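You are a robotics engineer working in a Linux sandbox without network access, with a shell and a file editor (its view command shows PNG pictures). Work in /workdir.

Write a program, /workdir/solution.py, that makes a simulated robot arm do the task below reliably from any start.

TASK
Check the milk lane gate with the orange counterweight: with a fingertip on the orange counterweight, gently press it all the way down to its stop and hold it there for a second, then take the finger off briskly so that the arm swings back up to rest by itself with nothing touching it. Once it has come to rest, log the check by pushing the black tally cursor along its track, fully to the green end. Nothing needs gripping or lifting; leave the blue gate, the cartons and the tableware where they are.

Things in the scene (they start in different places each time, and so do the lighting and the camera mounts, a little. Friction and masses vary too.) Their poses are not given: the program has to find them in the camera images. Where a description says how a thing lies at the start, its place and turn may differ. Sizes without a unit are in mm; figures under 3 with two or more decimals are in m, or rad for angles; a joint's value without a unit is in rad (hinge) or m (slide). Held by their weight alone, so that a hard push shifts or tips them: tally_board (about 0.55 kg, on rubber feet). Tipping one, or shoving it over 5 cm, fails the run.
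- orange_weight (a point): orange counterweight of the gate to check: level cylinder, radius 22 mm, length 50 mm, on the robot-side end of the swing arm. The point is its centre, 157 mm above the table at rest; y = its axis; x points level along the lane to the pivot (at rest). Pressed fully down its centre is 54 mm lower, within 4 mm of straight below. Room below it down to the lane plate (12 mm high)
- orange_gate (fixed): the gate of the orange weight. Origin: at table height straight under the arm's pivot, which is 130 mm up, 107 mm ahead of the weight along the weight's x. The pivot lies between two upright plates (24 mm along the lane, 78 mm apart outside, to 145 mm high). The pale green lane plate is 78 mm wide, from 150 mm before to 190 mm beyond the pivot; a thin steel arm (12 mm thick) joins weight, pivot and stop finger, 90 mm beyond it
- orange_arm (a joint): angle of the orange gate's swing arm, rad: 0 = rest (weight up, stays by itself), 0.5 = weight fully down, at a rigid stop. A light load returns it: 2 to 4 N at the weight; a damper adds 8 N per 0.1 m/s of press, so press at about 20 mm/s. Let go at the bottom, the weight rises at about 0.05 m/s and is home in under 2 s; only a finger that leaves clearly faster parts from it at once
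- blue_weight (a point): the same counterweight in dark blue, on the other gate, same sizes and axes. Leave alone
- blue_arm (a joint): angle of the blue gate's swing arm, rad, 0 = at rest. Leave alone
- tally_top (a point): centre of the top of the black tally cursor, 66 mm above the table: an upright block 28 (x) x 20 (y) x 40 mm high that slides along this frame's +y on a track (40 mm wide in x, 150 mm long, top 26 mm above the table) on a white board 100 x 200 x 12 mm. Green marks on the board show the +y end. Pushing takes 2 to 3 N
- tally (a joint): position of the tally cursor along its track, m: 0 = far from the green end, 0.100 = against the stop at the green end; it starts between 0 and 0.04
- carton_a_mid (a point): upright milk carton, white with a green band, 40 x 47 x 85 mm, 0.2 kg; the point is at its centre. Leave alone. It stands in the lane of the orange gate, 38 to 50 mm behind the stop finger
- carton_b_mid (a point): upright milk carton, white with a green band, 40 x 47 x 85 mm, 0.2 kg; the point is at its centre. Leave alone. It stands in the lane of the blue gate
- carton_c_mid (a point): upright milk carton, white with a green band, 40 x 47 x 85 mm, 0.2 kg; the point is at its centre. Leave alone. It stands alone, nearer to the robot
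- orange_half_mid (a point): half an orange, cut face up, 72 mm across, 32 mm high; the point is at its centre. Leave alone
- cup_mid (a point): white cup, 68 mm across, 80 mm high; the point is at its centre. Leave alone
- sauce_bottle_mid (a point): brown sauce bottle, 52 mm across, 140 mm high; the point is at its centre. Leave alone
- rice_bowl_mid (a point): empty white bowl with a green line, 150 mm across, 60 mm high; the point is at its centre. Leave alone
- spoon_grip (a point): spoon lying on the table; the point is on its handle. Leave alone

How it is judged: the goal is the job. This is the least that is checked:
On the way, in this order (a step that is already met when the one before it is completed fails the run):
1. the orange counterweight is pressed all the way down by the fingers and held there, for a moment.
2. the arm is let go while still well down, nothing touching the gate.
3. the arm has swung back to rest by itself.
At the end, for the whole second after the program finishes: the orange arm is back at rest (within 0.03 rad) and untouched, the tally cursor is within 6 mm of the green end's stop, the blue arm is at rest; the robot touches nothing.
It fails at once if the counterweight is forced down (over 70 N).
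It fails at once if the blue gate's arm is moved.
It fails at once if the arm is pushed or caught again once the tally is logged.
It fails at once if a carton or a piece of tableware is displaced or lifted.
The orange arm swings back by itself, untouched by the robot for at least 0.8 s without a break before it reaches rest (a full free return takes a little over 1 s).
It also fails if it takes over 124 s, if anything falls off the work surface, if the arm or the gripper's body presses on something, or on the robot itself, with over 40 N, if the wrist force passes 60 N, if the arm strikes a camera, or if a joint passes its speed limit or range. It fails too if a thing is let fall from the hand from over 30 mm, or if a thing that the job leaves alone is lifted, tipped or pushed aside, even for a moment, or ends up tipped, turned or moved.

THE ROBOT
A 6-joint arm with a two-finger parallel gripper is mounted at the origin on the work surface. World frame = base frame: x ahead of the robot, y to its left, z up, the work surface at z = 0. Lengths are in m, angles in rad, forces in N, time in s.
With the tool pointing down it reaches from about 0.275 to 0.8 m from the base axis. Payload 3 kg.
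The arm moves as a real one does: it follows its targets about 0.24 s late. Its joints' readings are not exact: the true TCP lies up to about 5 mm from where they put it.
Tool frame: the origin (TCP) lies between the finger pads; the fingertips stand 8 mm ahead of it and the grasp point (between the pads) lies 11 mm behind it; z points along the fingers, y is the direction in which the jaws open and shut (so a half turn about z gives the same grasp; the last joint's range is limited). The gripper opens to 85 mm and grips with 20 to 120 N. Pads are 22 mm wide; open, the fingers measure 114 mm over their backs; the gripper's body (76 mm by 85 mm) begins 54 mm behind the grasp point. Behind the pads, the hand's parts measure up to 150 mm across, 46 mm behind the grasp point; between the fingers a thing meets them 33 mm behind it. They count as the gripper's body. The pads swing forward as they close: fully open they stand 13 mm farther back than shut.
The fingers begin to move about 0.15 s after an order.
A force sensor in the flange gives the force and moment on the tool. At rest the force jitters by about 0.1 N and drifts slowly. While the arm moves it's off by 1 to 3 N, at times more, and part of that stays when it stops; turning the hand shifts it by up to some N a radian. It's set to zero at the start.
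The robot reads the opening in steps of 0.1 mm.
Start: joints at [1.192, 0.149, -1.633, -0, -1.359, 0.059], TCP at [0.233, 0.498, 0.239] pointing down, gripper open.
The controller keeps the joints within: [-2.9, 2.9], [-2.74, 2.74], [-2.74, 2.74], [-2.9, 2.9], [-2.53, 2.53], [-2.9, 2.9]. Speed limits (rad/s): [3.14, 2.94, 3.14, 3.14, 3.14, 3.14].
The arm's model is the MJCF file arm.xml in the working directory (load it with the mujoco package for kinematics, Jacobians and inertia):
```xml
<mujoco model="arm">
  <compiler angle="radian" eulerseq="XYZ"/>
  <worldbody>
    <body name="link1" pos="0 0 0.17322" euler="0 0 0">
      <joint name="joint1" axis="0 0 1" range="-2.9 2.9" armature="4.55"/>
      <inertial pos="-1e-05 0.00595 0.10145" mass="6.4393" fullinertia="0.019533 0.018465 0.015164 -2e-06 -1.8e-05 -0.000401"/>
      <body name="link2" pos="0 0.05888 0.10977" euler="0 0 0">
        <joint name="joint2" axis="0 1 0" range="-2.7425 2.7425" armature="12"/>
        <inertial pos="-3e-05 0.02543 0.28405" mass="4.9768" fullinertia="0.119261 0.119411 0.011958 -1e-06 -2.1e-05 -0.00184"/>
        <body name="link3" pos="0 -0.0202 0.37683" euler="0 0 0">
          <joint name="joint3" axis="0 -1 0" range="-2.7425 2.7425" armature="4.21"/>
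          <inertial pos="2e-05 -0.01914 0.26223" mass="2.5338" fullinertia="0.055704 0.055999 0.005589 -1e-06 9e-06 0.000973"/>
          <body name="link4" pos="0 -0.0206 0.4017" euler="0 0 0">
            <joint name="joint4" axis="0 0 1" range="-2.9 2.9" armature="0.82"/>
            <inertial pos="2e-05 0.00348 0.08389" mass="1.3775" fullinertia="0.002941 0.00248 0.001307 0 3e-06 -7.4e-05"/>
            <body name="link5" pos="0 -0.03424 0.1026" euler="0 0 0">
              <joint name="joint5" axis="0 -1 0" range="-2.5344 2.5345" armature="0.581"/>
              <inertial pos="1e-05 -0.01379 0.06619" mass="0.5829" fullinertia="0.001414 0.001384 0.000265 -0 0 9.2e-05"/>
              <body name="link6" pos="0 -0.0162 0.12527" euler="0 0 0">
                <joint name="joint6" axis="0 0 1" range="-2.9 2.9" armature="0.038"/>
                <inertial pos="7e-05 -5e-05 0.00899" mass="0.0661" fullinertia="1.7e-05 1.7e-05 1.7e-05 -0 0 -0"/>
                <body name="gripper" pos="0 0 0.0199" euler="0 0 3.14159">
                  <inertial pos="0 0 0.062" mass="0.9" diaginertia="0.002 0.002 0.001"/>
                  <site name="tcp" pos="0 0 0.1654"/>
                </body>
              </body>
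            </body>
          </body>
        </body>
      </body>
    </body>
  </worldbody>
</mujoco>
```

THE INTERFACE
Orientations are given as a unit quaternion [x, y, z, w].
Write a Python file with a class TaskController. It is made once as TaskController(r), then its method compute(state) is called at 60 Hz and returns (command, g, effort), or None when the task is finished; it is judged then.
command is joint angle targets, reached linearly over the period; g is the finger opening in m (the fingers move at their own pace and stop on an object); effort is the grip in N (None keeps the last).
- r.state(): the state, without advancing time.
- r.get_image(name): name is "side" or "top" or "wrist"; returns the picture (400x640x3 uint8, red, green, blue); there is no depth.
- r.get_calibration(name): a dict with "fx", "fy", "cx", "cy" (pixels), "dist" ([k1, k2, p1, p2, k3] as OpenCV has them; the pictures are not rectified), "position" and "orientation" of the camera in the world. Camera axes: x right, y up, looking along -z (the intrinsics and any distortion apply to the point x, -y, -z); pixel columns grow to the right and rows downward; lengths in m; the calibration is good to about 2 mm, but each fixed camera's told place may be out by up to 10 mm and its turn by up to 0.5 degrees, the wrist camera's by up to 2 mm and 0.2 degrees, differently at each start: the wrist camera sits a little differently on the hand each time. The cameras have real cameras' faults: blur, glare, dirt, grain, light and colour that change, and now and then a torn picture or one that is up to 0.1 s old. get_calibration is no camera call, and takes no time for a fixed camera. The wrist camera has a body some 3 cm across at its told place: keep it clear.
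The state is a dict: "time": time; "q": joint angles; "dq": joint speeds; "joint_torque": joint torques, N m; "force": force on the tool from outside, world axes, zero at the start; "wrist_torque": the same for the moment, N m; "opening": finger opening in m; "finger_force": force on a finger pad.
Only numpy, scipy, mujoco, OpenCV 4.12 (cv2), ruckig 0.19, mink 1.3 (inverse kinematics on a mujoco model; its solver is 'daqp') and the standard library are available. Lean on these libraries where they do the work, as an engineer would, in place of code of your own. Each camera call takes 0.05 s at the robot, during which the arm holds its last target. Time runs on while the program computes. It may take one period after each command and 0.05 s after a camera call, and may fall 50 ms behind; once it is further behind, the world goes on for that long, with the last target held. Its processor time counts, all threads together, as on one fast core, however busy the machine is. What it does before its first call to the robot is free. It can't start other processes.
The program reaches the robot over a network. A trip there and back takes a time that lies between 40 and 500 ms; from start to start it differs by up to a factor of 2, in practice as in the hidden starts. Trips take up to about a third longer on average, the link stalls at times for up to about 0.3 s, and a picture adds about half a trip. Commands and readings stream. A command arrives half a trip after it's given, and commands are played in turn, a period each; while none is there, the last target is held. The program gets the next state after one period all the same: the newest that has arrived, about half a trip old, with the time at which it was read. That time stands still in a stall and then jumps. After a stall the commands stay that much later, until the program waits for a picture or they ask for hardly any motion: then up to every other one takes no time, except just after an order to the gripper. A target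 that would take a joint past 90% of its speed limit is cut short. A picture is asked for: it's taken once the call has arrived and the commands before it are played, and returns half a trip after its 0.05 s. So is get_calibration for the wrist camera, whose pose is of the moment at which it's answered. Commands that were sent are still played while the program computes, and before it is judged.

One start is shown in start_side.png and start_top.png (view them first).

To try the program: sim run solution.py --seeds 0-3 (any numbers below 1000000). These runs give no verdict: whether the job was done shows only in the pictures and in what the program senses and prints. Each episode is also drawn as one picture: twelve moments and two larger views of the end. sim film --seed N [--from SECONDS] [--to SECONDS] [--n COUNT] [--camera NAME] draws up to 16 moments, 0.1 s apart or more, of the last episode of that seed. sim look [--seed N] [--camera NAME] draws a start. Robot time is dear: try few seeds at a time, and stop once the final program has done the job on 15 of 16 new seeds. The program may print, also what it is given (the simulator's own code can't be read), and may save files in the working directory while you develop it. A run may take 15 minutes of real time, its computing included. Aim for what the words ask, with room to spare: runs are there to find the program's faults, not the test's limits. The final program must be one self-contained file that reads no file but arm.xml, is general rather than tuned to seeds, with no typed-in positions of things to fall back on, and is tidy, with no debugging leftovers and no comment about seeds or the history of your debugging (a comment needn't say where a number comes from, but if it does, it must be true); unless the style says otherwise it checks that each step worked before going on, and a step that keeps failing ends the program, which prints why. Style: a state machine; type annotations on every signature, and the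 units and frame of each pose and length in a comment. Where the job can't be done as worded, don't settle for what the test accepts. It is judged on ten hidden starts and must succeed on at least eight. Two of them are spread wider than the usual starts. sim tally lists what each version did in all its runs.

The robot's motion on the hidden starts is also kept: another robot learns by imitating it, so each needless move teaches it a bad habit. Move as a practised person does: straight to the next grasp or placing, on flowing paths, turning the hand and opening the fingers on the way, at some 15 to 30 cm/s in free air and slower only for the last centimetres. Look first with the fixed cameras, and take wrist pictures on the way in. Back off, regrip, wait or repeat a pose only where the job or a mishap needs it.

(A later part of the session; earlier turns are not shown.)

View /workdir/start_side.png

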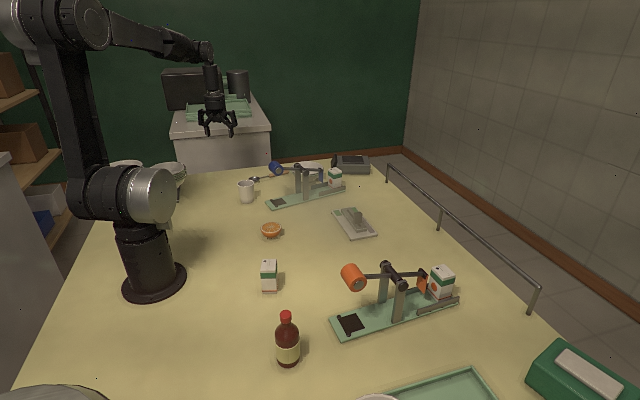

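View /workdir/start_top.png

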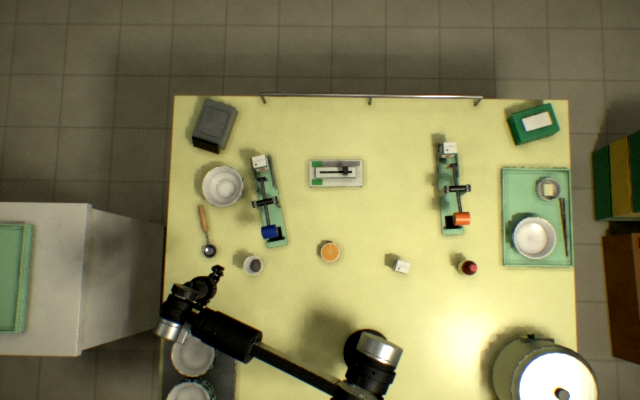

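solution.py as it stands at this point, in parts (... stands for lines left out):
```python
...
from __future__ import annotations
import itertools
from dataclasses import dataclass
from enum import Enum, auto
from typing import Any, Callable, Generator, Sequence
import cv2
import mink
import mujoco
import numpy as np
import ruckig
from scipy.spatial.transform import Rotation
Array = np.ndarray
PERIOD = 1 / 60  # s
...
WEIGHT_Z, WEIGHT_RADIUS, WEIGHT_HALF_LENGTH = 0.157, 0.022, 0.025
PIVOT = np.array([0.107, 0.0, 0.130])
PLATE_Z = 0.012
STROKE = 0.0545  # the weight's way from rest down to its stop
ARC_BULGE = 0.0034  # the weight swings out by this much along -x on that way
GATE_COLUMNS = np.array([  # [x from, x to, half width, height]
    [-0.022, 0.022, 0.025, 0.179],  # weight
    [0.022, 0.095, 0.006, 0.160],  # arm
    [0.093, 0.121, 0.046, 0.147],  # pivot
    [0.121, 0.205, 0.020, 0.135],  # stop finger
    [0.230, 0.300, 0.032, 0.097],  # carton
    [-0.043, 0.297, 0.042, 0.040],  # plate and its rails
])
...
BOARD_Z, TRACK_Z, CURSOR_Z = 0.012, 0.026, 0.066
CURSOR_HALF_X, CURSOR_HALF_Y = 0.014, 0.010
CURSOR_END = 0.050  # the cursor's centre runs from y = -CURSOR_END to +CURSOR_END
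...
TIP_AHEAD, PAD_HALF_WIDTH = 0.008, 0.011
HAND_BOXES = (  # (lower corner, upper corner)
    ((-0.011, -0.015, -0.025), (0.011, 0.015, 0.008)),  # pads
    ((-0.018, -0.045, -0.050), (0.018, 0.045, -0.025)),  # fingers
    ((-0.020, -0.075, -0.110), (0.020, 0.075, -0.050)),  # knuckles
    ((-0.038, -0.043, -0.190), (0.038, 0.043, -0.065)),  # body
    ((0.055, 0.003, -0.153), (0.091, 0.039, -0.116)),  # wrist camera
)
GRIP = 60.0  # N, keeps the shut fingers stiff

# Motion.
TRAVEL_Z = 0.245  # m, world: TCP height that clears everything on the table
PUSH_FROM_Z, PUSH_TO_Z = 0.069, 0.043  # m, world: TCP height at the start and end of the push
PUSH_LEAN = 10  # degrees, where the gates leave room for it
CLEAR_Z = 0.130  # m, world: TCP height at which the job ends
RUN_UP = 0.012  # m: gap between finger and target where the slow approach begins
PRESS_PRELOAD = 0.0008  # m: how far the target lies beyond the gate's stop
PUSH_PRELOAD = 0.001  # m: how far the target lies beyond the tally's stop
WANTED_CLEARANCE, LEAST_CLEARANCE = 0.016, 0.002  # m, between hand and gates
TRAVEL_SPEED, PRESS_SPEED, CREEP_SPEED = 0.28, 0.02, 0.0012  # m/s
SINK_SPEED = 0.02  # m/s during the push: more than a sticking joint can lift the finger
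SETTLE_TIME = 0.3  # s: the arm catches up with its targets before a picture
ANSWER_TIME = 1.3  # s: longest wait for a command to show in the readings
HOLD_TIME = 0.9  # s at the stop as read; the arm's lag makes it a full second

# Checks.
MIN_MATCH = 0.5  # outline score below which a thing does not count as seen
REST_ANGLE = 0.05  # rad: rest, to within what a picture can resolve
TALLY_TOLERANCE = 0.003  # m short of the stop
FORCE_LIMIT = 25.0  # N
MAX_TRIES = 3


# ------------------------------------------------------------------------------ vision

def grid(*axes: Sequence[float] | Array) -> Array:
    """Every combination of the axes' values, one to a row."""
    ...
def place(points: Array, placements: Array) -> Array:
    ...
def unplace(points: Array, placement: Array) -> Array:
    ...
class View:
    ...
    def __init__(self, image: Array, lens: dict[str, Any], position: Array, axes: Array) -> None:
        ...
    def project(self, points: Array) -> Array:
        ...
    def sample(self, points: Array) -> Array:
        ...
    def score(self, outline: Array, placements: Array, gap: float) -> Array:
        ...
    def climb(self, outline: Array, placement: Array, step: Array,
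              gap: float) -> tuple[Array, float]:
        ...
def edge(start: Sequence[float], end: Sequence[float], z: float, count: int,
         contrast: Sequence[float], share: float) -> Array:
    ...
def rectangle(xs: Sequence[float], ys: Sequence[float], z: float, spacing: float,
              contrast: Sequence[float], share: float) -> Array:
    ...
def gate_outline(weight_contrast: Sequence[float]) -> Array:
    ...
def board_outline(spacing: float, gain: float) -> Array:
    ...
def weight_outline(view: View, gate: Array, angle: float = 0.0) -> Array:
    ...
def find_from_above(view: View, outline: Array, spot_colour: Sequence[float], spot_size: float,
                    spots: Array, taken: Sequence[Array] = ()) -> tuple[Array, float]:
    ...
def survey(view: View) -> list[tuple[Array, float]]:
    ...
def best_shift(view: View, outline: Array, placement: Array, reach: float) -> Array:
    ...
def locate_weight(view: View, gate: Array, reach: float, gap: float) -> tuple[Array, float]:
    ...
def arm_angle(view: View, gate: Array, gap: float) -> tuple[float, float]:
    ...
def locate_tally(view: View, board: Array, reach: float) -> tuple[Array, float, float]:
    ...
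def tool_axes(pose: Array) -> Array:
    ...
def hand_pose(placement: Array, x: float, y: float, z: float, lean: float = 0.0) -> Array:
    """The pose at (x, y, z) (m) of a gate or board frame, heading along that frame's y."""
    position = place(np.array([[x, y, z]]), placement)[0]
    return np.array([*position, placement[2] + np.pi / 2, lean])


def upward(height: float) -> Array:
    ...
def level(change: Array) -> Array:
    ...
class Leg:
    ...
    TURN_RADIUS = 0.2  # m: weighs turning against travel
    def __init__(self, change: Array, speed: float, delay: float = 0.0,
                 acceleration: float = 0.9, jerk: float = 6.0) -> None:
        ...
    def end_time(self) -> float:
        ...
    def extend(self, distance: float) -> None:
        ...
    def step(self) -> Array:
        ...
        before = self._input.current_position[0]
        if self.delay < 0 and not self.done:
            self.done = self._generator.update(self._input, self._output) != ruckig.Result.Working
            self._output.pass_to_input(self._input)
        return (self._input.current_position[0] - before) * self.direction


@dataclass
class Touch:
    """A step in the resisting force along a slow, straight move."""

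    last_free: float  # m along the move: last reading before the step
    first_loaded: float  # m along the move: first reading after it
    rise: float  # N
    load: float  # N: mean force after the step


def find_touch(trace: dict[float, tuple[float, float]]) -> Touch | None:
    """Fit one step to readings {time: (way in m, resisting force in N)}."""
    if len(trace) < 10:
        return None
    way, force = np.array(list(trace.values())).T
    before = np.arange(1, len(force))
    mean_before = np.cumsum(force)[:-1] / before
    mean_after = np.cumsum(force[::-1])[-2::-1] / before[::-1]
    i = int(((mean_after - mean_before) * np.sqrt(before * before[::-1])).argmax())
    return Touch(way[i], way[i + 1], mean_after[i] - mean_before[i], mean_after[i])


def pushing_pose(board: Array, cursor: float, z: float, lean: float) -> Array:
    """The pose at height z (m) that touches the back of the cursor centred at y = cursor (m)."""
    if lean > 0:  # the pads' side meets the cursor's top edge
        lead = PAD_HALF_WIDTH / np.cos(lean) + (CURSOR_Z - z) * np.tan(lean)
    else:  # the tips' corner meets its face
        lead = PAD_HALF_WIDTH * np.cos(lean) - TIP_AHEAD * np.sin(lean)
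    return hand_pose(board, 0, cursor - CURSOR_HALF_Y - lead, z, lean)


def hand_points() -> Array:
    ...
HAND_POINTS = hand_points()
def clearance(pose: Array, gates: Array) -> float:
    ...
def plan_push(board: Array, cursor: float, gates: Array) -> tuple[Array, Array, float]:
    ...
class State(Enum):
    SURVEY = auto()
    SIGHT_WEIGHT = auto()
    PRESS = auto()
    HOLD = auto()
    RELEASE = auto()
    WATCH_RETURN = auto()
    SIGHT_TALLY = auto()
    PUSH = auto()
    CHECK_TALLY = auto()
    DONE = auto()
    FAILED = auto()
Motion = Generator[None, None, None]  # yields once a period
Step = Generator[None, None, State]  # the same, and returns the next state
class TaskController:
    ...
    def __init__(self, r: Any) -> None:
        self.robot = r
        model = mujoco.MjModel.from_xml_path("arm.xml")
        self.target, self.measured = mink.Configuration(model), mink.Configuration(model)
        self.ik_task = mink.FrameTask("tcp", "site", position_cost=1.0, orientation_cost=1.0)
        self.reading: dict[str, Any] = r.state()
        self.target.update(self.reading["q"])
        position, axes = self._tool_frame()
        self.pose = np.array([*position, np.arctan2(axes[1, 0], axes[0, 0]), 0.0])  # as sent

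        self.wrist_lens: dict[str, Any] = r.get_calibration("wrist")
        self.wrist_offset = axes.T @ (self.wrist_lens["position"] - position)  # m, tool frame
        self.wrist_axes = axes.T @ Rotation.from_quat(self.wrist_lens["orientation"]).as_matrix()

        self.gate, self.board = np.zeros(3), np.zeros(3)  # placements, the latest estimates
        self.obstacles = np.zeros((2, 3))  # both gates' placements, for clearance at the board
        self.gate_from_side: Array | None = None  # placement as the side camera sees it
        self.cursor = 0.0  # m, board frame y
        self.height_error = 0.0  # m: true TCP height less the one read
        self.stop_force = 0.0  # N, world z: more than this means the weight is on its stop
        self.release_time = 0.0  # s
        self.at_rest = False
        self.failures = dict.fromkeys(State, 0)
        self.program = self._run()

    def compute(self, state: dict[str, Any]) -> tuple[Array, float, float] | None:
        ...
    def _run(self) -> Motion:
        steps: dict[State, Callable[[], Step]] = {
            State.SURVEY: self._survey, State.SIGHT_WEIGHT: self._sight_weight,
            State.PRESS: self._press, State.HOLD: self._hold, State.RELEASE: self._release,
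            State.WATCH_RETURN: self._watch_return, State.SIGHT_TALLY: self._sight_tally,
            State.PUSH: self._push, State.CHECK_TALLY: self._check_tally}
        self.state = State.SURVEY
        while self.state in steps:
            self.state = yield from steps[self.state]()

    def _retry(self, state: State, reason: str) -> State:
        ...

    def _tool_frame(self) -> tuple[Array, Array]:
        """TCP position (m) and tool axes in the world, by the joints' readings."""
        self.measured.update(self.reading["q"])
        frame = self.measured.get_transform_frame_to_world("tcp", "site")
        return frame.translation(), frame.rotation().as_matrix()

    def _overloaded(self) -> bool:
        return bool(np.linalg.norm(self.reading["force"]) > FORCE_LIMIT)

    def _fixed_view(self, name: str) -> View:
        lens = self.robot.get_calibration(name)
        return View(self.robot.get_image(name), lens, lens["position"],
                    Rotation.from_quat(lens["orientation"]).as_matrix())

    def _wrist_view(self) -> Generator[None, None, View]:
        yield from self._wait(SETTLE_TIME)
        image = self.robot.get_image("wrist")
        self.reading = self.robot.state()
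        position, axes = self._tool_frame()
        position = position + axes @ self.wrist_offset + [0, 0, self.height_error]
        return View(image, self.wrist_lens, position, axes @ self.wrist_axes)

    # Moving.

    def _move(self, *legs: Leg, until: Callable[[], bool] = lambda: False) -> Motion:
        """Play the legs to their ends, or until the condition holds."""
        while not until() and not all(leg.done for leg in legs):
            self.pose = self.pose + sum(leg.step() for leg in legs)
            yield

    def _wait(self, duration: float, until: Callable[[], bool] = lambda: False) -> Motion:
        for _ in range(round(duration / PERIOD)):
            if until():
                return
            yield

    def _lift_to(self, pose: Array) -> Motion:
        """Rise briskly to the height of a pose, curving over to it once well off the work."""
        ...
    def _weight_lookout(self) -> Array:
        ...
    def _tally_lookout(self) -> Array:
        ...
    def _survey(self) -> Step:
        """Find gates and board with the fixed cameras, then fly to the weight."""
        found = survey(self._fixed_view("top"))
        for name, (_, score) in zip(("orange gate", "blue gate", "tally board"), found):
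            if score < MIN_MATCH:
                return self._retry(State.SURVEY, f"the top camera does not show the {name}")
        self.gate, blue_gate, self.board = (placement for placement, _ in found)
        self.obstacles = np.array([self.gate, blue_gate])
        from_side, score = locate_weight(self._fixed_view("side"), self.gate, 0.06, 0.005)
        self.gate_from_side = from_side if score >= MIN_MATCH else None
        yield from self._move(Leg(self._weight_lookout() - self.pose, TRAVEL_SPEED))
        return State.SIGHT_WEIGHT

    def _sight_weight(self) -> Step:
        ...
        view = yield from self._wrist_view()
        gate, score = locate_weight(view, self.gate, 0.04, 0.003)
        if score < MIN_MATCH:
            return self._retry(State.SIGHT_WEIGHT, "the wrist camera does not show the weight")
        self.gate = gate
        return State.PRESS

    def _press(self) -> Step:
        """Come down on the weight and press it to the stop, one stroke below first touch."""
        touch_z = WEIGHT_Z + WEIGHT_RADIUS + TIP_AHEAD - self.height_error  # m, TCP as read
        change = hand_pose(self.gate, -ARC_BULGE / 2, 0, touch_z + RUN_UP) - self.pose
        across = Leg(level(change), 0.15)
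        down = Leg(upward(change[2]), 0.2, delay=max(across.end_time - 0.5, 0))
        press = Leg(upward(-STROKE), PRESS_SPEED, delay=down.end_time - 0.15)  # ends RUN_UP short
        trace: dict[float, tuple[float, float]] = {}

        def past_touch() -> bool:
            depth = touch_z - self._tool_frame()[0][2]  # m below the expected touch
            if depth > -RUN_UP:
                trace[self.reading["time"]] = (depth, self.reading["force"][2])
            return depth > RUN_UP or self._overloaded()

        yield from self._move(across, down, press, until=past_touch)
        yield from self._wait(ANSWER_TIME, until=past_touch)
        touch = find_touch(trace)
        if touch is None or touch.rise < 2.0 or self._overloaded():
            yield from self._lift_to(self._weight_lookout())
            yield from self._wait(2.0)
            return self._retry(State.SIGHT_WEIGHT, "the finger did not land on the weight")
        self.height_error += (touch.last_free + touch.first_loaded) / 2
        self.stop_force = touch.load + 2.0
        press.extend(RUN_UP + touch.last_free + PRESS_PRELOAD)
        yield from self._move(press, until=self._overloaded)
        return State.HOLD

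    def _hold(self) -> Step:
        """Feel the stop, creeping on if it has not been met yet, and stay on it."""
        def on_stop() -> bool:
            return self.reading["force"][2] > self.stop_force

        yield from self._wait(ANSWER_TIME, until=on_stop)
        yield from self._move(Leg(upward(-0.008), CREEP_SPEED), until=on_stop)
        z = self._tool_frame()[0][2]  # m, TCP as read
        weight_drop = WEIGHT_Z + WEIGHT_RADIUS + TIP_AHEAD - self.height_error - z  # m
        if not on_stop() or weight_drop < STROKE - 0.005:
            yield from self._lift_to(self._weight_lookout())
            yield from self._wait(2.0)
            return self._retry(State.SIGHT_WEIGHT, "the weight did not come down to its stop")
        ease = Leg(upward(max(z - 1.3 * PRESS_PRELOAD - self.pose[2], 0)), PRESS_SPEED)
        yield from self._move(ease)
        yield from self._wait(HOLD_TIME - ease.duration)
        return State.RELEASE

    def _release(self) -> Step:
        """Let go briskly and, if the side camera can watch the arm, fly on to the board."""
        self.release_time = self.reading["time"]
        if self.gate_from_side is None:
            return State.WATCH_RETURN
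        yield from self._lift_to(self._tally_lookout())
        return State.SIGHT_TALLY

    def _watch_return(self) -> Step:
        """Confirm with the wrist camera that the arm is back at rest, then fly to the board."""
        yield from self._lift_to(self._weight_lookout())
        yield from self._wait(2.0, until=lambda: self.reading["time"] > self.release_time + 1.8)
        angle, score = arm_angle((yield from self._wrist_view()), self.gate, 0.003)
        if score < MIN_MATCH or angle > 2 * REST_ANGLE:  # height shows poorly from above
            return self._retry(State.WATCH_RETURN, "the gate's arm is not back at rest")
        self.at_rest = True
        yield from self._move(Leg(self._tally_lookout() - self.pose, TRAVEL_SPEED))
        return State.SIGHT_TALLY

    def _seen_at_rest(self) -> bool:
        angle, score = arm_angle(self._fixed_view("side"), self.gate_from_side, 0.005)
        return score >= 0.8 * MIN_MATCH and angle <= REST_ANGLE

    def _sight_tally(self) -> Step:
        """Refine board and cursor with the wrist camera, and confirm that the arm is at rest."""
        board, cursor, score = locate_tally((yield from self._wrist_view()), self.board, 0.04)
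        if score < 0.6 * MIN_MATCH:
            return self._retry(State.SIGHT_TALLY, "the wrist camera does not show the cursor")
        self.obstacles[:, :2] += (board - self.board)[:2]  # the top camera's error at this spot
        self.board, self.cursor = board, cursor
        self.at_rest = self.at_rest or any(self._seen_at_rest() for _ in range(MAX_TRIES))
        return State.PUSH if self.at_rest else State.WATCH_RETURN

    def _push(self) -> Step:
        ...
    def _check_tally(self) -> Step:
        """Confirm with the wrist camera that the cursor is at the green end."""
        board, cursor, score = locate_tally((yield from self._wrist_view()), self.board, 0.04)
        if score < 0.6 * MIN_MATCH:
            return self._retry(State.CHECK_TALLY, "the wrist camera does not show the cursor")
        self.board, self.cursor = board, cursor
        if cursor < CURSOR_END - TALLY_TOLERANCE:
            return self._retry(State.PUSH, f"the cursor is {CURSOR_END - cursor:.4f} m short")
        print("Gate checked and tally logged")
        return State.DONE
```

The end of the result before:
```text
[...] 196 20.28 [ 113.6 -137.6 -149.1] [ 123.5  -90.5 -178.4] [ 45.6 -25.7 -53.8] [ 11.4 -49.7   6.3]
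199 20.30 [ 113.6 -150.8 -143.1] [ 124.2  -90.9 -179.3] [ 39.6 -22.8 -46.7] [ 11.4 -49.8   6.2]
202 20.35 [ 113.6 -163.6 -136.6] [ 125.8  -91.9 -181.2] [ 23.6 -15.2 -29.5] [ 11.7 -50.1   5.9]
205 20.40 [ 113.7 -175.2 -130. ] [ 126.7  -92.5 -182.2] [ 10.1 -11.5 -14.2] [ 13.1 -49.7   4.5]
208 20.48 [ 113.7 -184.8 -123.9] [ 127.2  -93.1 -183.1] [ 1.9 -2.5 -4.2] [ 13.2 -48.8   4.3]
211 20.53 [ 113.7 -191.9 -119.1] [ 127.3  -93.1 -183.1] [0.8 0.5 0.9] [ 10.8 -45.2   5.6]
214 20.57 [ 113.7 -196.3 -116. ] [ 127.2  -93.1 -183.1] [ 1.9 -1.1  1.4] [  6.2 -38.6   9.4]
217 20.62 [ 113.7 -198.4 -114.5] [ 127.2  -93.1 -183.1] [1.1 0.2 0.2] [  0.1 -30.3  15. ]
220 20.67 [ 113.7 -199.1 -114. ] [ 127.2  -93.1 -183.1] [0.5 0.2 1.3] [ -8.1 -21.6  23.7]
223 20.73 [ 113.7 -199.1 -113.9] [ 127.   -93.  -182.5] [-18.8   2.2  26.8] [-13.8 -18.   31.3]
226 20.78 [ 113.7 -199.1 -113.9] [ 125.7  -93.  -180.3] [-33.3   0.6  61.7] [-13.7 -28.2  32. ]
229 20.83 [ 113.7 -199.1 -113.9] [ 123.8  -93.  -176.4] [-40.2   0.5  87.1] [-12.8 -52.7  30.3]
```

```bash
cd /workdir; python - <<'E'
s=open('solution.py').read()
def rep(a,b):
    global s
    assert s.count(a)==1,a
    s=s.replace(a,b)
rep("SETTLE_TIME = 0.3  # s: the arm catches up with its targets before a picture\n","")
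rep("ANSWER_TIME = 1.3 ","ANSWER_TIME = 1.4 ")
rep('''    def _fixed_view(self, name: str) -> View:
        lens = self.robot.get_calibration(name)
        return View(self.robot.get_image(name), lens, lens["position"],
                    Rotation.from_quat(lens["orientation"]).as_matrix())

    def _wrist_view(self) -> Generator[None, None, View]:
        yield from self._wait(SETTLE_TIME)
''','''    def _settled(self) -> bool:
        """Whether the arm has all but arrived: it will stand still by the time of a picture."""
        return bool(np.linalg.norm(self._tool_frame()[0] - self.pose[:3]) < 0.005
                    and np.abs(self.reading["dq"]).max() < 0.03)

    def _fixed_view(self, name: str) -> View:
        lens, image = self.robot.get_calibration(name), self.robot.get_image(name)
        self.reading = self.robot.state()
        axes = Rotation.from_quat(lens["orientation"]).as_matrix()
        return View(image, lens, lens["position"], axes)

    def _wrist_view(self) -> Generator[None, None, View]:
        yield from self._wait(ANSWER_TIME, until=self._settled)
''')
rep('''        from_side, score = locate_weight(self._fixed_view("side"), self.gate, 0.06, 0.005)
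        self.gate_from_side = from_side if score >= MIN_MATCH else None
        yield from self._move(Leg(self._weight_lookout() - self.pose, TRAVEL_SPEED))
''','''        yield from self._move(Leg(self._weight_lookout() - self.pose, TRAVEL_SPEED))
        from_side, score = locate_weight(self._fixed_view("side"), self.gate, 0.06, 0.005)
        self.gate_from_side = from_side if score >= MIN_MATCH else None
''')
rep('"""Find gates and board with the fixed cameras, then fly to the weight."""','"""Find gates and board, fly to the weight, and note how it looks at rest from the side."""')
rep('''        board, cursor, score = locate_tally((yield from self._wrist_view()), self.board, 0.04)
        if score < 0.6 * MIN_MATCH:
            return self._retry(State.SIGHT_TALLY''','''        self.at_rest = self.at_rest or self._seen_at_rest()  # while the hand settles
        board, cursor, score = locate_tally((yield from self._wrist_view()), self.board, 0.04)
        if score < 0.6 * MIN_MATCH:
            return self._retry(State.SIGHT_TALLY''')
rep("any(self._seen_at_rest() for _ in range(MAX_TRIES))","self._seen_at_rest()")
open('solution.py','w').write(s)
E
sim run dev.py --seeds 2,21,200-203 | grep -v drawn
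```

```text
seed 2: ran (20.33 s, 0.09 s of it while the program computed)
  peaks (forces smoothed over 0.04 s; joint_speed as a share of its limit): {'wrist_N': 10.38, 'joint_speed': 0.28}
  printed:
    survey [0.92, 0.96, 0.96] [ 0.4465  0.2785 -0.5085] [ 0.5636 -0.1807  0.114 ]
    locate_weight [ 0.453   0.2893 -0.5085] 0.7958
    locate_weight [ 0.441   0.2726 -0.5085] 0.8339
    find_touch [0.0027 0.0029 5.9584 6.4884]
    arm_angle 0.0 0.8043
    locate_tally [ 0.5532 -0.1867  0.1193] -0.0357 0.5537
    plan_push [10.  0.] 0.016
    locate_tally [ 0.5539 -0.1871  0.1193] 0.0505 0.6366
    Gate checked and tally logged
    /workdir/d/r_0.4465.pkl hold F 10.3 push F 2.6 dz 0.0028
    SHIFT mm [ 0.8 -0.4] cursor 50.5 [(2, 2.5), (3, 3.2), (4, 8.0), (5, 9.7), (7, 12.2), (8, 13.1), (9, 17.4), (10, 18.2)]
seed 21: ran (25.12 s, 0.09 s of it while the program computed)
  peaks (forces smoothed over 0.04 s; joint_speed as a share of its limit): {'wrist_N': 10.0, 'joint_speed': 0.33}
  printed:
    survey [0.89, 0.84, 0.95] [ 0.522  -0.3412  0.1394] [ 0.4777 -0.0755 -0.4426]
    locate_weight [ 0.506  -0.3632  0.1394] 0.4235
    locate_weight [ 0.5114 -0.3506  0.1394] 0.8817
    find_touch [0.0027 0.0031 6.7528 6.885 ]
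    arm_angle 0.0 0.9156
    locate_tally [ 0.4575 -0.0879 -0.4353] -0.0325 0.7438
    plan_push [10. 10.] 0.016
    locate_tally [ 0.4576 -0.0893 -0.4365] 0.052 0.7783
    Gate checked and tally logged
    /workdir/d/r_0.5220.pkl hold F 9.2 push F 4.7 dz 0.0029
    SHIFT mm [ 0.1 -1.4] cursor 52.0 [(2, 4.8), (3, 5.8), (4, 10.7), (6, 12.4), (7, 16.5), (8, 17.5), (9, 21.9), (10, 22.8)]
seed 200: ran (20.94 s, 0.1 s of it while the program computed)
  peaks (forces smoothed over 0.04 s; joint_speed as a share of its limit): {'wrist_N': 11.72, 'joint_speed': 0.3}
  printed:
    survey [0.84, 0.85, 0.95] [0.473  0.288  0.0673] [ 0.6859 -0.0205 -0.3572]
    locate_weight [0.4871 0.3058 0.0673] 0.8504
    locate_weight [0.4778 0.2945 0.0673] 0.8854
    find_touch [0.0027 0.003  6.6398 6.6082]
    arm_angle 0.0 0.8233
    locate_tally [ 0.6848 -0.011  -0.3484] -0.0445 0.8085
    plan_push [10. 10.] 0.016
    locate_tally [ 0.6859 -0.0119 -0.35  ] 0.0518 0.7531
    Gate checked and tally logged
    /workdir/d/r_0.4730.pkl hold F 10.7 push F 3.8 dz 0.0028
    SHIFT mm [ 1.1 -0.9] cursor 51.8 [(2, 2.8), (3, 3.7), (4, 8.6), (5, 10.2), (7, 12.4), (8, 13.2), (9, 17.6), (10, 18.4)]
seed 201: ran (20.91 s, 0.09 s of it while the program computed)
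  peaks (forces smoothed over 0.04 s; joint_speed as a share of its limit): {'wrist_N': 11.93, 'joint_speed': 0.27}
  printed:
    survey [0.87, 0.84, 0.94] [ 0.5816 -0.1247  0.1994] [ 0.5336  0.2792 -0.1844]
    locate_weight [ 0.6016 -0.1203  0.1994] 0.8966
    locate_weight [ 0.5833 -0.1354  0.1994] 0.8292
    find_touch [0.003  0.0031 6.7601 7.1911]
    arm_angle 0.0 0.8994
    locate_tally [ 0.5299  0.2686 -0.1807] -0.0452 0.8517
    plan_push [10. 10.] 0.016
    locate_tally [ 0.5304  0.2673 -0.1838] 0.0515 0.7745
    Gate checked and tally logged
    /workdir/d/r_0.5816.pkl hold F 11.3 push F 3.7 dz 0.0031
    SHIFT mm [ 0.5 -1.3] cursor 51.5 [(2, 3.9), (3, 4.7), (4, 9.4), (5, 11.1), (7, 13.2), (8, 13.9), (9, 18.2), (10, 18.9)]
seed 202: ran (22.16 s, 0.09 s of it while the program computed)
  peaks (forces smoothed over 0.04 s; joint_speed as a share of its limit): {'wrist_N': 13.75, 'joint_speed': 0.25}
  printed:
    survey [0.87, 0.91, 0.97] [ 0.4899  0.0371 -0.0809] [0.497  0.237  0.2188]
    locate_weight [ 0.4891  0.0646 -0.0809] 0.8302
    locate_weight [ 0.4807  0.0381 -0.0809] 0.8671
    find_touch [0.0024 0.0027 6.8822 6.9395]
    arm_angle 0.07 0.8481
    locate_tally [0.4834 0.2333 0.2238] -0.046 0.8049
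    arm_angle 0.0 0.8435
    plan_push [10. 10.] 0.016
    locate_tally [0.4844 0.2328 0.2207] 0.0505 0.7921
    Gate checked and tally logged
    /workdir/d/r_0.4899.pkl hold F 12.7 push F 3.7 dz 0.0025
    SHIFT mm [ 1.  -0.6] cursor 50.5 [(2, 3.8), (3, 4.7), (4, 9.6), (5, 11.3), (8, 12.6), (9, 18.8), (10, 19.8)]
seed 203: ran (22.44 s, 0.07 s of it while the program computed)
  peaks (forces smoothed over 0.04 s; joint_speed as a share of its limit): {'wrist_N': 14.76, 'joint_speed': 0.24}
  printed:
    survey [0.82, 0.85, 0.91] [ 0.4461 -0.041  -0.308 ] [0.4638 0.3683 0.1782]
    locate_weight [ 0.4558 -0.0525 -0.308 ] 0.9424
    locate_weight [ 0.4484 -0.06   -0.308 ] 0.79
    find_touch [0.0024 0.0026 6.716  6.5832]
    arm_angle 0.0 0.9461
    locate_tally [0.4649 0.346  0.1807] -0.011 0.7563
    plan_push [10. 10.] 0.016
    locate_tally [0.4663 0.345  0.1819] 0.0523 0.7401
    Gate checked and tally logged
    /workdir/d/r_0.4461.pkl hold F 13.1 push F 4.2 dz 0.0025
    SHIFT mm [ 1.4 -1. ] cursor 52.3 [(2, 3.8), (3, 4.9), (4, 9.8), (5, 11.6), (7, 13.7), (8, 14.6), (9, 19.0), (10, 20.0)]
6 run
```

```bash
cd /workdir; cat > kin.py <<'E'
from solution import *
O=np.load('d/R.npy')[:,6:];O[94,:3]=[.4405,.322,-.333]
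m=mujoco.MjModel.from_xml_path('arm.xml');m.jnt_range[5]=[-9,9];T=mink.FrameTask('tcp','site',1,1)
def ik(p):
    c=mink.Configuration(m);q1=np.arctan2(p[1],p[0]);c.update(np.array([q1,.3,-1.5,0,-1.3,q1-p[3]]))
    T.set_target(mink.SE3.from_rotation_and_translation(mink.SO3.from_matrix(tool_axes(p)),p[:3]))
    for _ in range(15): c.integrate_inplace(mink.solve_ik(c,[T],1,'daqp',1e-4),1)
    return c.q.copy()
G=[];B=[]
for o in O:
    g,b,t=o.reshape(3,3)
    G+=[ik(hand_pose(g,0,-.02,.245)),ik(hand_pose(b,0,-.02,.245))];s,e,_=plan_push(t,-.05,np.array([g,b]))
    B+=[ik(hand_pose(t,0,-.027,.245)),ik(s),ik(e)]
np.set_printoptions(precision=2,suppress=True,linewidth=200)
for A in (np.array(G),np.array(B)): print(A.min(0),A.max(0),np.sort(A[:,5])[:14])
print(np.sort(np.hypot(O[:,6],O[:,7]))[-8:], np.c_[O[:,6:9]][np.argsort(np.arctan2(O[:,7],O[:,6])-O[:,8])[:6]])
E
python kin.py; sim film --seed 2 --from 13 --to 19.5 --n 12 --camera side
```

```text
[-0.73 -0.23 -1.99 -0.   -1.46 -2.83] [ 0.88  0.51 -1.17 -0.   -1.36 -0.28] [-2.83 -2.77 -2.63 -2.62 -2.61 -2.6  -2.56 -2.55 -2.55 -2.53 -2.53 -2.53 -2.52 -2.51]
[-0.62 -0.15 -2.16 -0.28 -1.51 -2.55] [ 0.86  0.92 -0.99 -0.   -0.78 -0.35] [-2.55 -2.54 -2.54 -2.54 -2.51 -2.51 -2.49 -2.48 -2.48 -2.47 -2.46 -2.46 -2.45 -2.43]
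[0.71 0.71 0.71 0.71 0.72 0.73 0.73 0.74] [[ 0.49 -0.33  0.41]
 [ 0.56 -0.28  0.53]
 [ 0.52 -0.27  0.52]
 [ 0.57 -0.31  0.49]
 [ 0.47 -0.19  0.58]
 [ 0.55 -0.35  0.4 ]]
picture: /workdir/pics/part_1_2.png
```

View /workdir/pics/part_1_2.png

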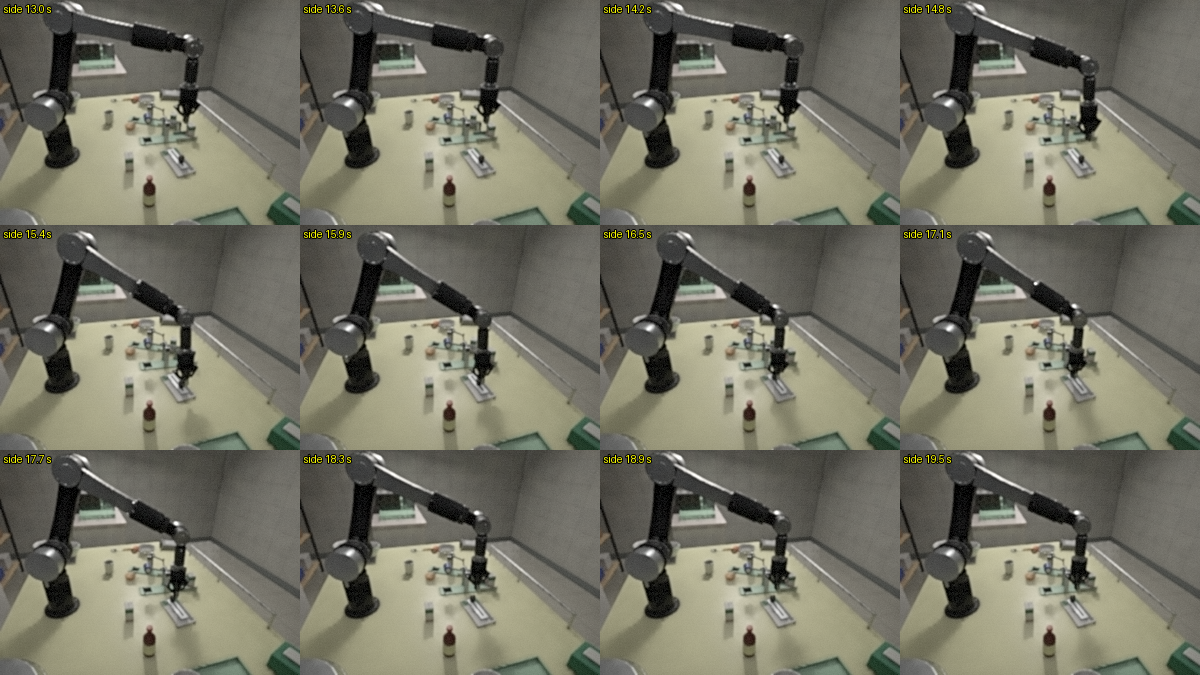

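```bash
cd /workdir; python - <<'E'
s=open('solution.py').read()
def rep(a,b):
    global s
    assert s.count(a)==1,a
    s=s.replace(a,b)
rep('''    """The pose at (x, y, z) (m) of a gate or board frame, heading along that frame's y."""
    position = place(np.array([[x, y, z]]), placement)[0]
    return np.array([*position, placement[2] + np.pi / 2, lean])''','''    """The pose at (x, y, z) (m) of a gate or board frame, heading along its y if the wrist can."""
    position = place(np.array([[x, y, z]]), placement)[0]
    yaw = min(placement[2] + np.pi / 2, np.arctan2(position[1], position[0]) + WRIST_TURN)
    return np.array([*position, yaw, lean])''')
rep("PRESS_PRELOAD = 0.0008","PRESS_PRELOAD = 0.0009")
rep("RUN_UP = 0.012 ","WRIST_TURN = 2.7  # rad: furthest turn of the last joint, inside its range\nRUN_UP = 0.012 ")
rep("MIN_MATCH = 0.5  # outline score below which a thing does not count as seen\n","MIN_MATCH = 0.35  # outline score below which a thing does not count as seen\nGOOD_MATCH = 0.5  # outline score from which the side camera is trusted to watch the arm\n")
rep("from_side if score >= MIN_MATCH","from_side if score >= GOOD_MATCH")
s=s.replace("0.6 * MIN_MATCH","MIN_MATCH").replace("0.8 * MIN_MATCH","MIN_MATCH")
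rep('''GRIP = 60.0''','''TOUCH_Z = WEIGHT_Z + WEIGHT_RADIUS + TIP_AHEAD  # m, world: TCP height as the tips meet the weight
GRIP = 60.0''')
a=s.index("@dataclass\nclass Touch");b=s.index("def pushing_pose")
s=s[:a]+'''@dataclass
class Touch:
    """The step in upward force as the descending finger lands."""

    free_z: float  # m, world: TCP height at the last reading before the step
    rise: float  # N
    load: float  # N: mean force after the step


def find_touch(trace: dict[float, tuple[float, float]]) -> Touch | None:
    """Fit one step to readings {time: (TCP height in m, upward force in N)}."""
    if len(trace) < 10:
        return None
    z, force = np.array(list(trace.values())).T
    before = np.arange(1, len(force))
    mean_before = np.cumsum(force)[:-1] / before
    mean_after = np.cumsum(force[::-1])[-2::-1] / before[::-1]
    i = int(((mean_after - mean_before) * np.sqrt(before * before[::-1])).argmax())
    return Touch(z[i], mean_after[i] - mean_before[i], mean_after[i])


'''+s[b:]
rep("        self.stop_force = 0.0  # N, world z: more than this means the weight is on its stop\n","        self.touch = Touch(TOUCH_Z, 0.0, 0.0)  # the finger's landing on the weight, as read\n")
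a=s.index("    def _press(");b=s.index("    def _release")
s=s[:a]+'''    def _press(self) -> Step:
        """Come down on the weight and press it to the stop, one stroke below first touch."""
        change = hand_pose(self.gate, -ARC_BULGE / 2, 0, TOUCH_Z + RUN_UP) - self.pose
        across = Leg(level(change), 0.15)
        down = Leg(upward(change[2]), 0.2, delay=max(across.end_time - 0.5, 0))
        press = Leg(upward(-STROKE), PRESS_SPEED, delay=down.end_time - 0.15)  # ends RUN_UP short
        trace: dict[float, tuple[float, float]] = {}

        def past_touch() -> bool:
            z = self._height()
            if z < TOUCH_Z + RUN_UP:
                trace[self.reading["time"]] = (z, self.reading["force"][2])
            return z < TOUCH_Z - RUN_UP or self._overloaded()

        yield from self._move(across, down, press, until=past_touch)
        yield from self._wait(ANSWER_TIME, until=past_touch)
        touch = find_touch(trace)
        if touch is None or touch.rise < FORCE_STEP or self._overloaded():
            return (yield from self._abandon_press("the finger did not land on the weight"))
        self.touch = touch
        press.extend(TOUCH_Z + RUN_UP - touch.free_z + PRESS_PRELOAD)
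        yield from self._move(press, until=self._overloaded)
        return State.HOLD

    def _hold(self) -> Step:
        """Feel the stop, creeping on if it has not been met yet, and stay on it."""
        def on_stop() -> bool:
            return (self._height() < self.touch.free_z - STROKE + 0.001
                    and self.reading["force"][2] > self.touch.load + FORCE_STEP)

        def stopped() -> bool:
            return on_stop() or self._overloaded()

        yield from self._wait(ANSWER_TIME, until=stopped)
        yield from self._move(Leg(upward(-0.008), CREEP_SPEED), until=stopped)
        if not on_stop():
            return (yield from self._abandon_press("the weight did not come down to its stop"))
        self.height_error = TOUCH_Z - STROKE - self._height()
        overrun = self._height() - 1.3 * PRESS_PRELOAD - self.pose[2]  # m, left by creeping
        ease = Leg(upward(max(overrun, 0)), PRESS_SPEED)
        yield from self._move(ease)
        yield from self._wait(HOLD_TIME - ease.duration)
        return State.RELEASE

    def _abandon_press(self, reason: str) -> Step:
        """Lift off and let the arm swing back, to start the press again."""
        yield from self._lift_to(self._weight_lookout())
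        yield from self._wait(RETURN_TIME)
        return self._retry(State.SIGHT_WEIGHT, reason)

'''+s[b:]
rep('''    def _overloaded(self) -> bool:
''','''    def _height(self) -> float:
        """TCP height (m, world) by the joints' readings."""
        return float(self._tool_frame()[0][2])

    def _overloaded(self) -> bool:
''')
rep("FORCE_LIMIT = 25.0  # N\n","FORCE_STEP = 2.0  # N: least rise that counts as meeting the weight, or its stop\nFORCE_LIMIT = 25.0  # N\n")
rep("\n\n# Checks.","\nRETURN_TIME = 2.0  # s: the gate's arm is home within this\n\n# Checks.")
rep('''        yield from self._wait(2.0, until=lambda: self.reading["time"] > self.release_time + 1.8)
''','''        yield from self._wait(self.release_time + RETURN_TIME - self.reading["time"])
''')
rep('''    def _seen_at_rest(self) -> bool:
        angle, score = arm_angle(self._fixed_view("side"), self.gate_from_side, 0.005)
        return score >= MIN_MATCH and angle <= REST_ANGLE

''','')
rep('''    # Moving.
''','''    def _seen_at_rest(self) -> bool:
        """Whether the side camera shows the weight where it stood before the press."""
        angle, score = arm_angle(self._fixed_view("side"), self.gate_from_side, 0.005)
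        return score >= MIN_MATCH and angle <= REST_ANGLE

    # Moving.
''')
rep('''lambda: False) -> Motion:
        for _''','''lambda: False) -> Motion:
        """Keep the target for duration (s), or until the condition holds."""
        for _''')
rep('''        self.program = self._run()''','''        self.state = State.SURVEY
        self.program = self._run()''')
rep('''        self.state = State.SURVEY
        while''','''        while''')
rep("m: how far the target lies beyond the gate's","m: how far the target lies beyond the gate's")
open('solution.py','w').write(s)
E
awk 'length>100' solution.py; sim run dev.py --seeds 1000-1007 | grep -v drawn
```

```text
seed 1000: ran (21.54 s, 0.08 s of it while the program computed)
  peaks (forces smoothed over 0.04 s; joint_speed as a share of its limit): {'wrist_N': 12.51, 'joint_speed': 0.29}
  printed:
    survey [0.89, 0.89, 0.76] [ 0.4091 -0.2238 -0.1221] [ 0.6612  0.2401 -0.5996]
    locate_weight [ 0.3983 -0.2371 -0.1221] 0.909
    locate_weight [ 0.4012 -0.2299 -0.1221] 0.877
    find_touch [0.185  6.8132 7.013 ]
    arm_angle 0.0 0.9187
    locate_tally [ 0.6474  0.2289 -0.5758] -0.0107 0.7454
    plan_push [10. 10.] 0.016
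    locate_tally [ 0.6477  0.2281 -0.5764] 0.0515 0.7948
    Gate checked and tally logged
    /workdir/d/r_0.4091.pkl hold F 10.6 push F 3.2 dz 0.0024
    SHIFT mm [ 0.3 -0.8] cursor 51.5 [(2, 4.0), (3, 4.9), (4, 9.6), (5, 11.1), (7, 13.7), (8, 14.4), (9, 18.7), (10, 19.4)]
seed 1001: ran (3.95 s, 0.26 s of it while the program computed)
  peaks (forces smoothed over 0.04 s; joint_speed as a share of its limit): {'wrist_N': 0.04, 'joint_speed': 0.0}
  printed:
    survey [0.61, 0.78, 0.33] [ 0.4681 -0.0751  0.4985] [0.5707 0.3804 1.7176]
    SURVEY: the top camera does not show the tally board; trying again
    survey [0.58, 0.78, 0.32] [ 0.4685 -0.0756  0.5085] [0.5707 0.3809 1.7278]
    SURVEY: the top camera does not show the tally board; trying again
    survey [0.6, 0.78, 0.32] [ 0.4685 -0.0755  0.506 ] [0.5702 0.3807 1.7276]
    Giving up in SURVEY: the top camera does not show the tally board
    /workdir/d/r_0.4681.pkl hold F 0.0 push F 0.3 dz 0.0000
seed 1002: ran (23.02 s, 0.09 s of it while the program computed)
  peaks (forces smoothed over 0.04 s; joint_speed as a share of its limit): {'wrist_N': 12.86, 'joint_speed': 0.34}
  printed:
    survey [0.89, 0.91, 0.95] [ 0.5704 -0.2095 -0.035 ] [ 0.4612 -0.0795 -0.551 ]
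    locate_weight [ 0.5622 -0.2103 -0.035 ] 0.8759
    locate_weight [ 0.5628 -0.1978 -0.035 ] 0.942
    find_touch [0.184  6.7217 7.0308]
    arm_angle 0.1 0.8623
    locate_tally [ 0.448  -0.0678 -0.5473] -0.0325 0.6596
    arm_angle 0.0 0.8764
    plan_push [10. 10.] 0.016
    locate_tally [ 0.4487 -0.0689 -0.5491] 0.0513 0.7974
    Gate checked and tally logged
    /workdir/d/r_0.5704.pkl hold F 11.9 push F 3.4 dz 0.0029
    SHIFT mm [ 0.7 -1.1] cursor 51.3 [(3, 4.5), (4, 10.5), (5, 12.2), (7, 13.3), (8, 14.4), (9, 19.7), (10, 20.6)]
seed 1003: ran (22.12 s, 0.09 s of it while the program computed)
  peaks (forces smoothed over 0.04 s; joint_speed as a share of its limit): {'wrist_N': 14.62, 'joint_speed': 0.35}
  printed:
    survey [0.9, 0.89, 0.91] [0.3398 0.3053 0.0904] [ 0.5831 -0.3211 -0.4612]
    locate_weight [0.3272 0.3078 0.0904] 0.8072
    locate_weight [0.3322 0.2968 0.0904] 0.8765
    find_touch [0.1847 7.2094 7.6826]
    arm_angle 0.0 0.821
    locate_tally [ 0.5677 -0.328  -0.4406] -0.0097 0.7514
    plan_push [10. 10.] 0.016
    locate_tally [ 0.5681 -0.3293 -0.4418] 0.0513 0.7422
    Gate checked and tally logged
    /workdir/d/r_0.3398.pkl hold F 14.7 push F 1.9 dz 0.0024
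    SHIFT mm [ 0.4 -1.4] cursor 51.3 [(3, 2.5), (4, 8.5), (5, 10.3), (7, 13.4), (8, 14.4), (9, 18.9), (10, 19.7)]
seed 1004: ran (20.39 s, 0.09 s of it while the program computed)
  peaks (forces smoothed over 0.04 s; joint_speed as a share of its limit): {'wrist_N': 10.88, 'joint_speed': 0.27}
  printed:
    survey [0.85, 0.95, 0.93] [ 0.4593 -0.264  -0.1671] [ 0.477   0.0034 -0.3002]
    locate_weight [ 0.4691 -0.2598 -0.1671] 0.9593
    locate_weight [ 0.4607 -0.2542 -0.1671] 0.9307
    find_touch [0.1848 6.9942 7.3235]
    arm_angle 0.0 0.9543
    locate_tally [ 0.473   0.0128 -0.2952] -0.0252 0.8016
    plan_push [10. 10.] 0.016
    locate_tally [ 0.474   0.0108 -0.2946] 0.0515 0.7538
    Gate checked and tally logged
    /workdir/d/r_0.4593.pkl hold F 10.0 push F 2.7 dz 0.0027
    SHIFT mm [ 1. -2.] cursor 51.5 [(2, 4.2), (3, 5.0), (4, 9.7), (5, 11.3), (7, 12.8), (8, 13.5), (9, 17.7), (10, 18.4)]
seed 1005: ran (23.7 s, 0.09 s of it while the program computed)
  peaks (forces smoothed over 0.04 s; joint_speed as a share of its limit): {'wrist_N': 17.3, 'joint_speed': 0.33}
  printed:
    survey [0.81, 0.84, 0.92] [ 0.353  -0.3114 -0.0525] [ 0.4992  0.0383 -0.154 ]
    locate_weight [ 0.3683 -0.2991 -0.0525] 0.876
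    locate_weight [ 0.3638 -0.3031 -0.0525] 0.9365
    find_touch [0.1858 6.2392 6.5639]
    arm_angle 0.0 0.8814
    locate_tally [ 0.5033  0.0487 -0.1565] -0.0337 0.6965
    plan_push [10. 10.] 0.016
    locate_tally [ 0.5048  0.0487 -0.1584] 0.0518 0.7777
    Gate checked and tally logged
    /workdir/d/r_0.3530.pkl hold F 15.8 push F 4.1 dz 0.0025
    SHIFT mm [ 1.4 -0. ] cursor 51.8 [(2, 4.5), (3, 5.3), (4, 10.1), (5, 13.6), (7, 15.5), (8, 16.4), (9, 20.8), (10, 21.6)]
seed 1006: ran (20.08 s, 0.09 s of it while the program computed)
  peaks (forces smoothed over 0.04 s; joint_speed as a share of its limit): {'wrist_N': 10.58, 'joint_speed': 0.29}
  printed:
    survey [0.75, 0.88, 0.89] [ 0.5139  0.263  -0.5585] [ 0.5058 -0.2515  0.1744]
    locate_weight [ 0.516   0.2591 -0.5585] 0.8938
    locate_weight [ 0.5145  0.2604 -0.5585] 0.8355
    find_touch [0.1842 6.9345 6.9733]
    arm_angle 0.0 0.8963
    locate_tally [ 0.4987 -0.2494  0.1694] -0.0367 0.7941
    plan_push [10. 10.] 0.016
    locate_tally [ 0.4995 -0.2495  0.1713] 0.052 0.7736
    Gate checked and tally logged
    /workdir/d/r_0.5139.pkl hold F 10.4 push F 5.3 dz 0.0029
    SHIFT mm [ 0.8 -0.1] cursor 52.0 [(2, 2.7), (3, 3.3), (4, 8.0), (5, 9.6), (7, 12.2), (8, 12.9), (9, 17.4), (10, 18.0)]
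seed 1007: ran (21.16 s, 0.1 s of it while the program computed)
  peaks (forces smoothed over 0.04 s; joint_speed as a share of its limit): {'wrist_N': 10.46, 'joint_speed': 0.36}
  printed:
    survey [0.87, 0.85, 0.88] [ 0.3301  0.278  -0.4887] [ 0.5153 -0.0269  0.2494]
    locate_weight [ 0.3305  0.2802 -0.4887] 0.7124
    locate_weight [ 0.3369  0.2837 -0.4887] 0.9301
    find_touch [0.1847 6.5575 7.1715]
    arm_angle 0.0 0.7196
    locate_tally [ 0.5155 -0.021   0.2557] -0.035 0.6805
    plan_push [10. 10.] 0.016
    locate_tally [ 0.5163 -0.0208  0.2557] 0.0523 0.7624
    Gate checked and tally logged
    /workdir/d/r_0.3301.pkl hold F 10.9 push F 6.3 dz 0.0024
    SHIFT mm [0.8 0.2] cursor 52.3 [(2, 2.6), (3, 3.5), (4, 8.4), (5, 10.3), (7, 12.3), (8, 13.3), (9, 17.8), (10, 18.7)]
8 run
```

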